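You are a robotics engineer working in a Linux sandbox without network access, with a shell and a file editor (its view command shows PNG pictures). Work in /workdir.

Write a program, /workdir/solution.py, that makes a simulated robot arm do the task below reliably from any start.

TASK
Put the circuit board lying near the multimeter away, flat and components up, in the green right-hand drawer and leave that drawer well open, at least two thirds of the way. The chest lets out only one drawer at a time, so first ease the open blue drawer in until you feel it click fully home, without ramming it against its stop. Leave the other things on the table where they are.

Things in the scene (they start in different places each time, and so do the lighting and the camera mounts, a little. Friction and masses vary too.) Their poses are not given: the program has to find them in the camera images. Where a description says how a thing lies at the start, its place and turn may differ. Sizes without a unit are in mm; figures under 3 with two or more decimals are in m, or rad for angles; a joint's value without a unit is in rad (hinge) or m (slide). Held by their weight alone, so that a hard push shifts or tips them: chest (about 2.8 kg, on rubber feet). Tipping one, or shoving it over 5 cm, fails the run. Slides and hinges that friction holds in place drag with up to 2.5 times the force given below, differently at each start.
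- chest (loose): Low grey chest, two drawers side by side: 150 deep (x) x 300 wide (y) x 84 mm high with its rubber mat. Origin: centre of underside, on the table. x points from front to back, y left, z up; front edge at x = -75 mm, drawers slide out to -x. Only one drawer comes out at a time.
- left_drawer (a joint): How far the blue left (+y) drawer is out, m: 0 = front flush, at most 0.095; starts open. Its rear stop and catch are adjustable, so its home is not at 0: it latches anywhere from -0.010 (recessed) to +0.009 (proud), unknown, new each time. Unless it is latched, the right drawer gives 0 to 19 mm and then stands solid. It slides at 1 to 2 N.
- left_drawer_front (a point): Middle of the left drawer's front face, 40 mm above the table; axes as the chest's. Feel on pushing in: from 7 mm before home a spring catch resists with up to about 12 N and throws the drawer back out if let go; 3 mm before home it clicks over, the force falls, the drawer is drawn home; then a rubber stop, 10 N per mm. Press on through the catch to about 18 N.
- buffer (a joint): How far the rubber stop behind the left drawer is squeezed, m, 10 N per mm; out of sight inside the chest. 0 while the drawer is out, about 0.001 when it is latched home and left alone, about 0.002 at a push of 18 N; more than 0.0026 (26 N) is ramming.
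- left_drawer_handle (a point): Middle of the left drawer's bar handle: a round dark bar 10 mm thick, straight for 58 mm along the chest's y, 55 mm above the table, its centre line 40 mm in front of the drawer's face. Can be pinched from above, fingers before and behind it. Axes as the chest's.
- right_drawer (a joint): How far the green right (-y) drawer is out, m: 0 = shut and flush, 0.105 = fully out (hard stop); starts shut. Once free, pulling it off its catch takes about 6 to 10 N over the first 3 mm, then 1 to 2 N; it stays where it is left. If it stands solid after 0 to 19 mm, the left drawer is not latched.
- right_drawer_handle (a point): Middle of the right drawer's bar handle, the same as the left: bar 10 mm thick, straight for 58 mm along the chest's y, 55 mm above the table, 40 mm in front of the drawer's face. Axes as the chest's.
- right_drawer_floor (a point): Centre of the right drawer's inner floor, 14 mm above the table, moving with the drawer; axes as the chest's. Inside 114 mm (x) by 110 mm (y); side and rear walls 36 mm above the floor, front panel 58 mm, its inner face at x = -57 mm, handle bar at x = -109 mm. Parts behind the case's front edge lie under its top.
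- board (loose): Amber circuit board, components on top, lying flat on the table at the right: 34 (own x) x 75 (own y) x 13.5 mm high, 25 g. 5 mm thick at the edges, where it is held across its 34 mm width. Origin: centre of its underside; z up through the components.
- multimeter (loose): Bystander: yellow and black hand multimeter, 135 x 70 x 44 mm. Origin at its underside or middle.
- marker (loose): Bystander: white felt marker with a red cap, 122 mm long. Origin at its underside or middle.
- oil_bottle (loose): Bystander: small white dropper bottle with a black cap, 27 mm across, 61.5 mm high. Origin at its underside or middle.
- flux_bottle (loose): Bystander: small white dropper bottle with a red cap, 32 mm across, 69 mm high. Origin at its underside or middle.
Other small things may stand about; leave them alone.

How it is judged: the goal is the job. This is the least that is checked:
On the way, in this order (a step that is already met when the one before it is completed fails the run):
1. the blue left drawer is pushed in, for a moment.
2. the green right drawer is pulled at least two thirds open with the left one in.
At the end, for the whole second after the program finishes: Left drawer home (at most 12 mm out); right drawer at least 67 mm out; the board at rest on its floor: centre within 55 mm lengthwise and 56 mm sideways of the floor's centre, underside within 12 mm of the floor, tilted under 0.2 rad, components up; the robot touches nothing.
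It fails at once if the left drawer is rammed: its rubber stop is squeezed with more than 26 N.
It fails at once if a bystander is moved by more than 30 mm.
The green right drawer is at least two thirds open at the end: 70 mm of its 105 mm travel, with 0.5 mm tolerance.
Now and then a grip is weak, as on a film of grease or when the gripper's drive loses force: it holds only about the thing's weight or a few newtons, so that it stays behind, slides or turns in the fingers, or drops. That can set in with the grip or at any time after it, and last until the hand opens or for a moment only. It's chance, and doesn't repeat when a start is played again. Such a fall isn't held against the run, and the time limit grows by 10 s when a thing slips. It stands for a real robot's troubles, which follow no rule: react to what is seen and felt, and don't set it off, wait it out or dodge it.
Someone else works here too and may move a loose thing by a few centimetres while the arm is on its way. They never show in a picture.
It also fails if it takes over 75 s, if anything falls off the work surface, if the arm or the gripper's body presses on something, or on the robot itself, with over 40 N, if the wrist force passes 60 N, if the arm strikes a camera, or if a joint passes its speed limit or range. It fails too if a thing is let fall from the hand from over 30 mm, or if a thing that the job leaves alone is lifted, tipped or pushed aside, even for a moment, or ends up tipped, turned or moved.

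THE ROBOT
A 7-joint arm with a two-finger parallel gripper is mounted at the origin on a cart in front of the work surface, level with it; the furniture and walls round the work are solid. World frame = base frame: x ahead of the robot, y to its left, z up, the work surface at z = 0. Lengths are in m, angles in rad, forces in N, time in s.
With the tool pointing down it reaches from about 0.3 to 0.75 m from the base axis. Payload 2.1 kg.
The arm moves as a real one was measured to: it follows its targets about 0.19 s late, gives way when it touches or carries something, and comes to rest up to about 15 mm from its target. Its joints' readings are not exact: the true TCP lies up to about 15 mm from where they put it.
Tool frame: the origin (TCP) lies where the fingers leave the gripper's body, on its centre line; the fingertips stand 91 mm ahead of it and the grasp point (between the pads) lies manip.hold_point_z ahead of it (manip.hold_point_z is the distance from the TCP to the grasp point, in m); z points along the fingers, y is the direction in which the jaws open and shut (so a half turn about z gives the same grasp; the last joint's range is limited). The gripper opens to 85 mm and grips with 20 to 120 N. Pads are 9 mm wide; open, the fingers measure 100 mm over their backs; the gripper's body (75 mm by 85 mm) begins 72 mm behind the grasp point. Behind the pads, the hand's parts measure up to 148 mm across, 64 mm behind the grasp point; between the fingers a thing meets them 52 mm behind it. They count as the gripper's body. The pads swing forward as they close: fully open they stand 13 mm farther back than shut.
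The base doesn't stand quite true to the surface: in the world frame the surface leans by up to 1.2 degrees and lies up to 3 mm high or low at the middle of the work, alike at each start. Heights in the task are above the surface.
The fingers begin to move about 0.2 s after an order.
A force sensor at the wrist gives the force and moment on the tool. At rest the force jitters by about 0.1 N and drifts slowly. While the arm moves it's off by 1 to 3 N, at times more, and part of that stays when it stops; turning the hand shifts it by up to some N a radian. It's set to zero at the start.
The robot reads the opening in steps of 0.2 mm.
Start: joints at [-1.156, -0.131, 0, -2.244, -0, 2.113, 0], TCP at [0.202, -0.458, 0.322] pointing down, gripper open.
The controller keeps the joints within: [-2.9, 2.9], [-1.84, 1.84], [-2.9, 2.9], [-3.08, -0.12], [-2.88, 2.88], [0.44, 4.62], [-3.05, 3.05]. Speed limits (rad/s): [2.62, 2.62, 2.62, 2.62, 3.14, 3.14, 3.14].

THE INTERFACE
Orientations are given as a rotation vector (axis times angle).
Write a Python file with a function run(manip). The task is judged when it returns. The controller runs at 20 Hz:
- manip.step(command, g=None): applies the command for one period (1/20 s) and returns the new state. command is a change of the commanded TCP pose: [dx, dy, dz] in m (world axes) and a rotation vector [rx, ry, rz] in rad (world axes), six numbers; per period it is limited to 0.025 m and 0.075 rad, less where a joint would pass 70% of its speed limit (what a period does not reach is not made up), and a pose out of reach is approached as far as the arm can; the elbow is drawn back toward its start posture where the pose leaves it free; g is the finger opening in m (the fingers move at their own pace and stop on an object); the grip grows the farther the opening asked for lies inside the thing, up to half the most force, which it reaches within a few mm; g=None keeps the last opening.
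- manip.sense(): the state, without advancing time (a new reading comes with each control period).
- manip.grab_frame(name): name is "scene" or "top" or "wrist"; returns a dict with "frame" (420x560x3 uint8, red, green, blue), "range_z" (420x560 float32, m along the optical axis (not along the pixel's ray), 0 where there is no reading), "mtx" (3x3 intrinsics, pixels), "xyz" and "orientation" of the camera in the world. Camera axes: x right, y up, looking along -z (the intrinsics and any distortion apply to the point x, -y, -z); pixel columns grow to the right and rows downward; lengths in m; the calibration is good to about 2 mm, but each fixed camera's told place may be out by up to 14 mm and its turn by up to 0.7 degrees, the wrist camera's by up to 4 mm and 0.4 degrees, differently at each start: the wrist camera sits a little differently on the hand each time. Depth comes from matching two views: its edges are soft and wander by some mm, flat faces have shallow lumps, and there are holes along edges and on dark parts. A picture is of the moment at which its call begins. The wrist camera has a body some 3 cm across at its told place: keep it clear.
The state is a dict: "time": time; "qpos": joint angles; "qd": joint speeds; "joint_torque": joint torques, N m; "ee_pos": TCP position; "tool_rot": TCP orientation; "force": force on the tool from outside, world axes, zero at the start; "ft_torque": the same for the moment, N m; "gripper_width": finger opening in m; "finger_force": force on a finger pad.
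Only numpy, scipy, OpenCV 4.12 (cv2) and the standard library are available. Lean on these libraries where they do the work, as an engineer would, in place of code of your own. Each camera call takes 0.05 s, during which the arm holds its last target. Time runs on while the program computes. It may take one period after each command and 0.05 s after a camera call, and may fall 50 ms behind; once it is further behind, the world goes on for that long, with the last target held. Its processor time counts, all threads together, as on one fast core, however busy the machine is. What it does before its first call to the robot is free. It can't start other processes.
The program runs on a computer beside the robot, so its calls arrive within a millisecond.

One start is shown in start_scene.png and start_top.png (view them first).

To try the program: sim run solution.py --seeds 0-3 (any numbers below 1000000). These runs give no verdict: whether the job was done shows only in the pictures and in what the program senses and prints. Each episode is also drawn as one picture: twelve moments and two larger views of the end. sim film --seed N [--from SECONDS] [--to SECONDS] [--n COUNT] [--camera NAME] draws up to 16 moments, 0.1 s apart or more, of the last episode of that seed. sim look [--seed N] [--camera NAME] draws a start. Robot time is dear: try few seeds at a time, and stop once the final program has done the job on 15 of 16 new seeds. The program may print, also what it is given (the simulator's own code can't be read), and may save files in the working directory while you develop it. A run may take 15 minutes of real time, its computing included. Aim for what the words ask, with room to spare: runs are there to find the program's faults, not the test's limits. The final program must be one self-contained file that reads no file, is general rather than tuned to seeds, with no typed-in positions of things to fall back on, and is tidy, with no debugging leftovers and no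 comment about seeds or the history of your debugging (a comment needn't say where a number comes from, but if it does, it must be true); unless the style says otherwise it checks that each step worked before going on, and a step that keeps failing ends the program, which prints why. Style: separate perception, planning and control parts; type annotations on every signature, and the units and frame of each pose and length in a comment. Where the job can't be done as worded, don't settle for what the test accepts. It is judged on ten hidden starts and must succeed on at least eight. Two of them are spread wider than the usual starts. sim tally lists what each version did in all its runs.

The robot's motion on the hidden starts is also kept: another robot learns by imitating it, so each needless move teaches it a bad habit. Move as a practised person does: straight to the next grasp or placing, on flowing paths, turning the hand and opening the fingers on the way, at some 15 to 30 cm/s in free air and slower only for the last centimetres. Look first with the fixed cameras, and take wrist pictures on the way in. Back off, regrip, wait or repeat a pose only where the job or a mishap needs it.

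View /workdir/start_scene.png

View /workdir/start_top.png

```bash
cd /workdir; ls -la; sim --help; sim run --help; sim look --help; sim film --help; nproc; python3 -c "import cv2,scipy,numpy;print(cv2.__version__,scipy.__version__,numpy.__version__)"; python3 -c "import matplotlib"
```

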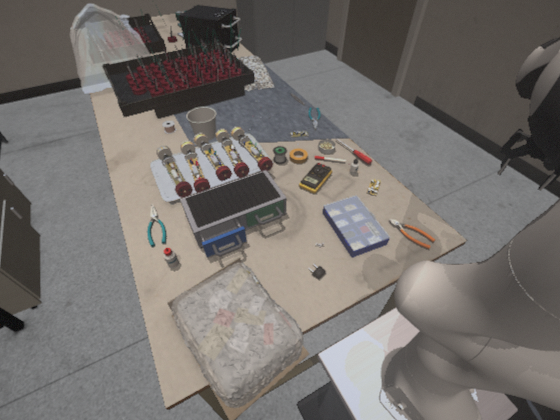

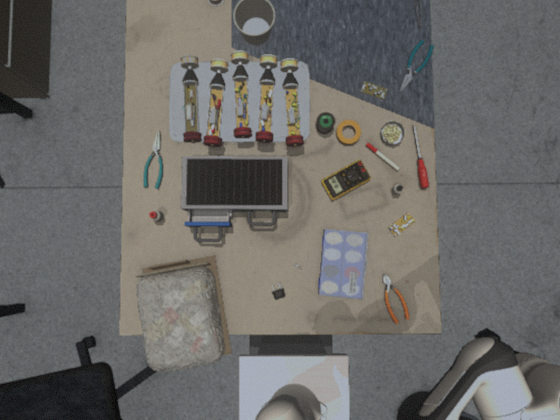

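```text
total 720
drwxr-xr-x  3 agent agent   4096 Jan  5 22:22 .
drwxr-xr-x 23 root  root    4096 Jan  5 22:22 ..
drwxr-xr-x  2 agent agent   4096 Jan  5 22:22 pics
-rw-r--r--  1 agent agent 347737 Jan  1  1970 start_scene.png
-rw-r--r--  1 agent agent 376796 Jan  1  1970 start_top.png
usage: sim [-h] {run,look,film,tally} ...

positional arguments:
  {run,look,film,tally}

options:
  -h, --help            show this help message and exit
usage: sim run [-h] [--seeds SEEDS] [--film] program

positional arguments:
  program

options:
  -h, --help     show this help message and exit
  --seeds SEEDS
  --film
usage: sim look [-h] [--seed SEED] [--camera CAMERA]

options:
  -h, --help       show this help message and exit
  --seed SEED
  --camera CAMERA
usage: sim film [-h] [--seed SEED] [--from START] [--to STOP] [--n N]
                [--camera CAMERA]

options:
  -h, --help       show this help message and exit
  --seed SEED
  --from START
  --to STOP
  --n N
  --camera CAMERA
4
4.12.0 1.16.1 2.3.5
Traceback (most recent call last):
  File "<string>", line 1, in <module>
    import matplotlib
ModuleNotFoundError: No module named 'matplotlib'
```

```bash
cd /workdir; mkdir -p d; cat > grab.py <<'E'
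import numpy as np, pickle, os, time
def run(manip):
    d={n:manip.grab_frame(n) for n in ("scene","top","wrist")}
    d['s']=manip.sense()
    print(manip.hold_point_z, [a for a in dir(manip) if not a.startswith('_')])
    print(d['s'])
    for n in ("scene","top","wrist"):
        print(n,{k:v for k,v in d[n].items() if k not in('frame','range_z')})
    fn='d/g_%d.pkl'%(time.time()*1000)
    pickle.dump(d,open(fn,'wb')); print(fn)
E
time sim run grab.py --seeds 0-1; ls d pics
```

```text
seed 0: ran (1.45 s)
  peaks (forces smoothed over 0.04 s; joint_speed as a share of its limit): {'wrist_N': 0.05, 'joint_speed': 0.0}
  printed:
    0.0719 ['PlanningError', 'grab_frame', 'hold_point_z', 'sense', 'step']
    {'time': 0.15, 'qpos': array([-1.15599467e+00, -1.29380577e-01, -6.30684780e-07, -2.24438814e+00,
           -4.83833471e-06,  2.11253915e+00,  1.13326836e-06]), 'qd': array([-0.0006603 ,  0.00028122, -0.00019912, -0.00078661, -0.00013981,
           -0.00094812, -0.00064881]), 'joint_torque': array([  0.19008002, -26.74884239,   0.09719125,  23.4018357 ,
             0.7045741 ,   2.45350575,   0.06903135]), 'ee_pos': array([ 0.20140925, -0.45738486,  0.32072867]), 'tool_rot': array([-2.6301401 ,  1.71566503,  0.00324961]), 'force': array([-0.01598156,  0.08654503, -0.13483361]), 'ft_torque': array([ 0.01247688,  0.00536216, -0.00127484]), 'finger_force': 0.0, 'gripper_width': 0.085478}
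    scene {'mtx': array([[306.25890919,   0.        , 279.98415704],
           [  0.        , 306.25890919, 208.17576244],
           [  0.        ,   0.        ,   1.        ]]), 'xyz': array([0.01567825, 0.32182911, 0.7813026 ]), 'orientation': array([ 0.41344561, -0.72151745, -2.05803182])}
    top {'mtx': array([[468.6075816 ,   0.        , 276.93374924],
           [  0.        , 468.6075816 , 214.96011209],
           [  0.        ,   0.        ,   1.        ]]), 'xyz': array([0.48437359, 0.04591181, 1.38239968]), 'orientation': array([ 0.04013667, -0.03885856, -1.57345821])}
    wrist {'mtx': array([[312.34256862,   0.        , 278.64993246],
           [  0.        , 312.34256862, 203.32077296],
           [  0.        ,   0.        ,   1.        ]]), 'xyz': array([ 0.16868686, -0.38685156,  0.40219302]), 'orientation': array([-0.27174803, -0.05601015,  0.41237397])}
    d/g_1799187834468.pkl
seed 1: ran (1.45 s)
  peaks (forces smoothed over 0.04 s; joint_speed as a share of its limit): {'wrist_N': 0.05, 'joint_speed': 0.0}
  printed:
    0.0719 ['PlanningError', 'grab_frame', 'hold_point_z', 'sense', 'step']
    {'time': 0.15, 'qpos': array([-1.15600307e+00, -1.29388406e-01,  8.67484417e-07, -2.24439246e+00,
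           -1.96694529e-06,  2.11254235e+00,  8.11977642e-08]), 'qd': array([ 2.64810567e-04, -1.02469488e-03, -1.38556352e-04, -6.72581286e-04,
            4.50635521e-04, -8.26772194e-05,  2.08251606e-04]), 'joint_torque': array([  0.19409678, -26.75232737,   0.07766029,  23.3997374 ,
             0.68286189,   2.48537034,   0.07747359]), 'ee_pos': array([ 0.20140615, -0.45738546,  0.32073087]), 'tool_rot': array([-2.63013528,  1.71567566,  0.00323885]), 'force': array([ 0.08826501, -0.01927244, -0.05176054]), 'ft_torque': array([-0.0036972 , -0.00069037, -0.00713167]), 'finger_force': 0.0, 'gripper_width': 0.085478}
    scene {'mtx': array([[306.25890919,   0.        , 279.98415704],
           [  0.        , 306.25890919, 208.17576244],
           [  0.        ,   0.        ,   1.        ]]), 'xyz': array([0.03526653, 0.34255971, 0.77617726]), 'orientation': array([ 0.425594  , -0.72109266, -1.99260387])}
    top {'mtx': array([[468.6075816 ,   0.        , 276.93374924],
           [  0.        , 468.6075816 , 214.96011209],
           [  0.        ,   0.        ,   1.        ]]), 'xyz': array([0.47416223, 0.03826025, 1.37163828]), 'orientation': array([ 0.02138309, -0.0201707 , -1.58973172])}
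    wrist {'mtx': array([[312.34256862,   0.        , 278.64993246],
           [  0.        , 312.34256862, 203.32077296],
           [  0.        ,   0.        ,   1.        ]]), 'xyz': array([ 0.16868852, -0.38685086,  0.4021992 ]), 'orientation': array([-0.27174803, -0.05601015,  0.41237397])}
    d/g_1799187834434.pkl
2 run
d:
g_1799187834434.pkl
g_1799187834468.pkl

pics:

real	0m8.881s
user	0m0.038s
sys	0m0.004s
```

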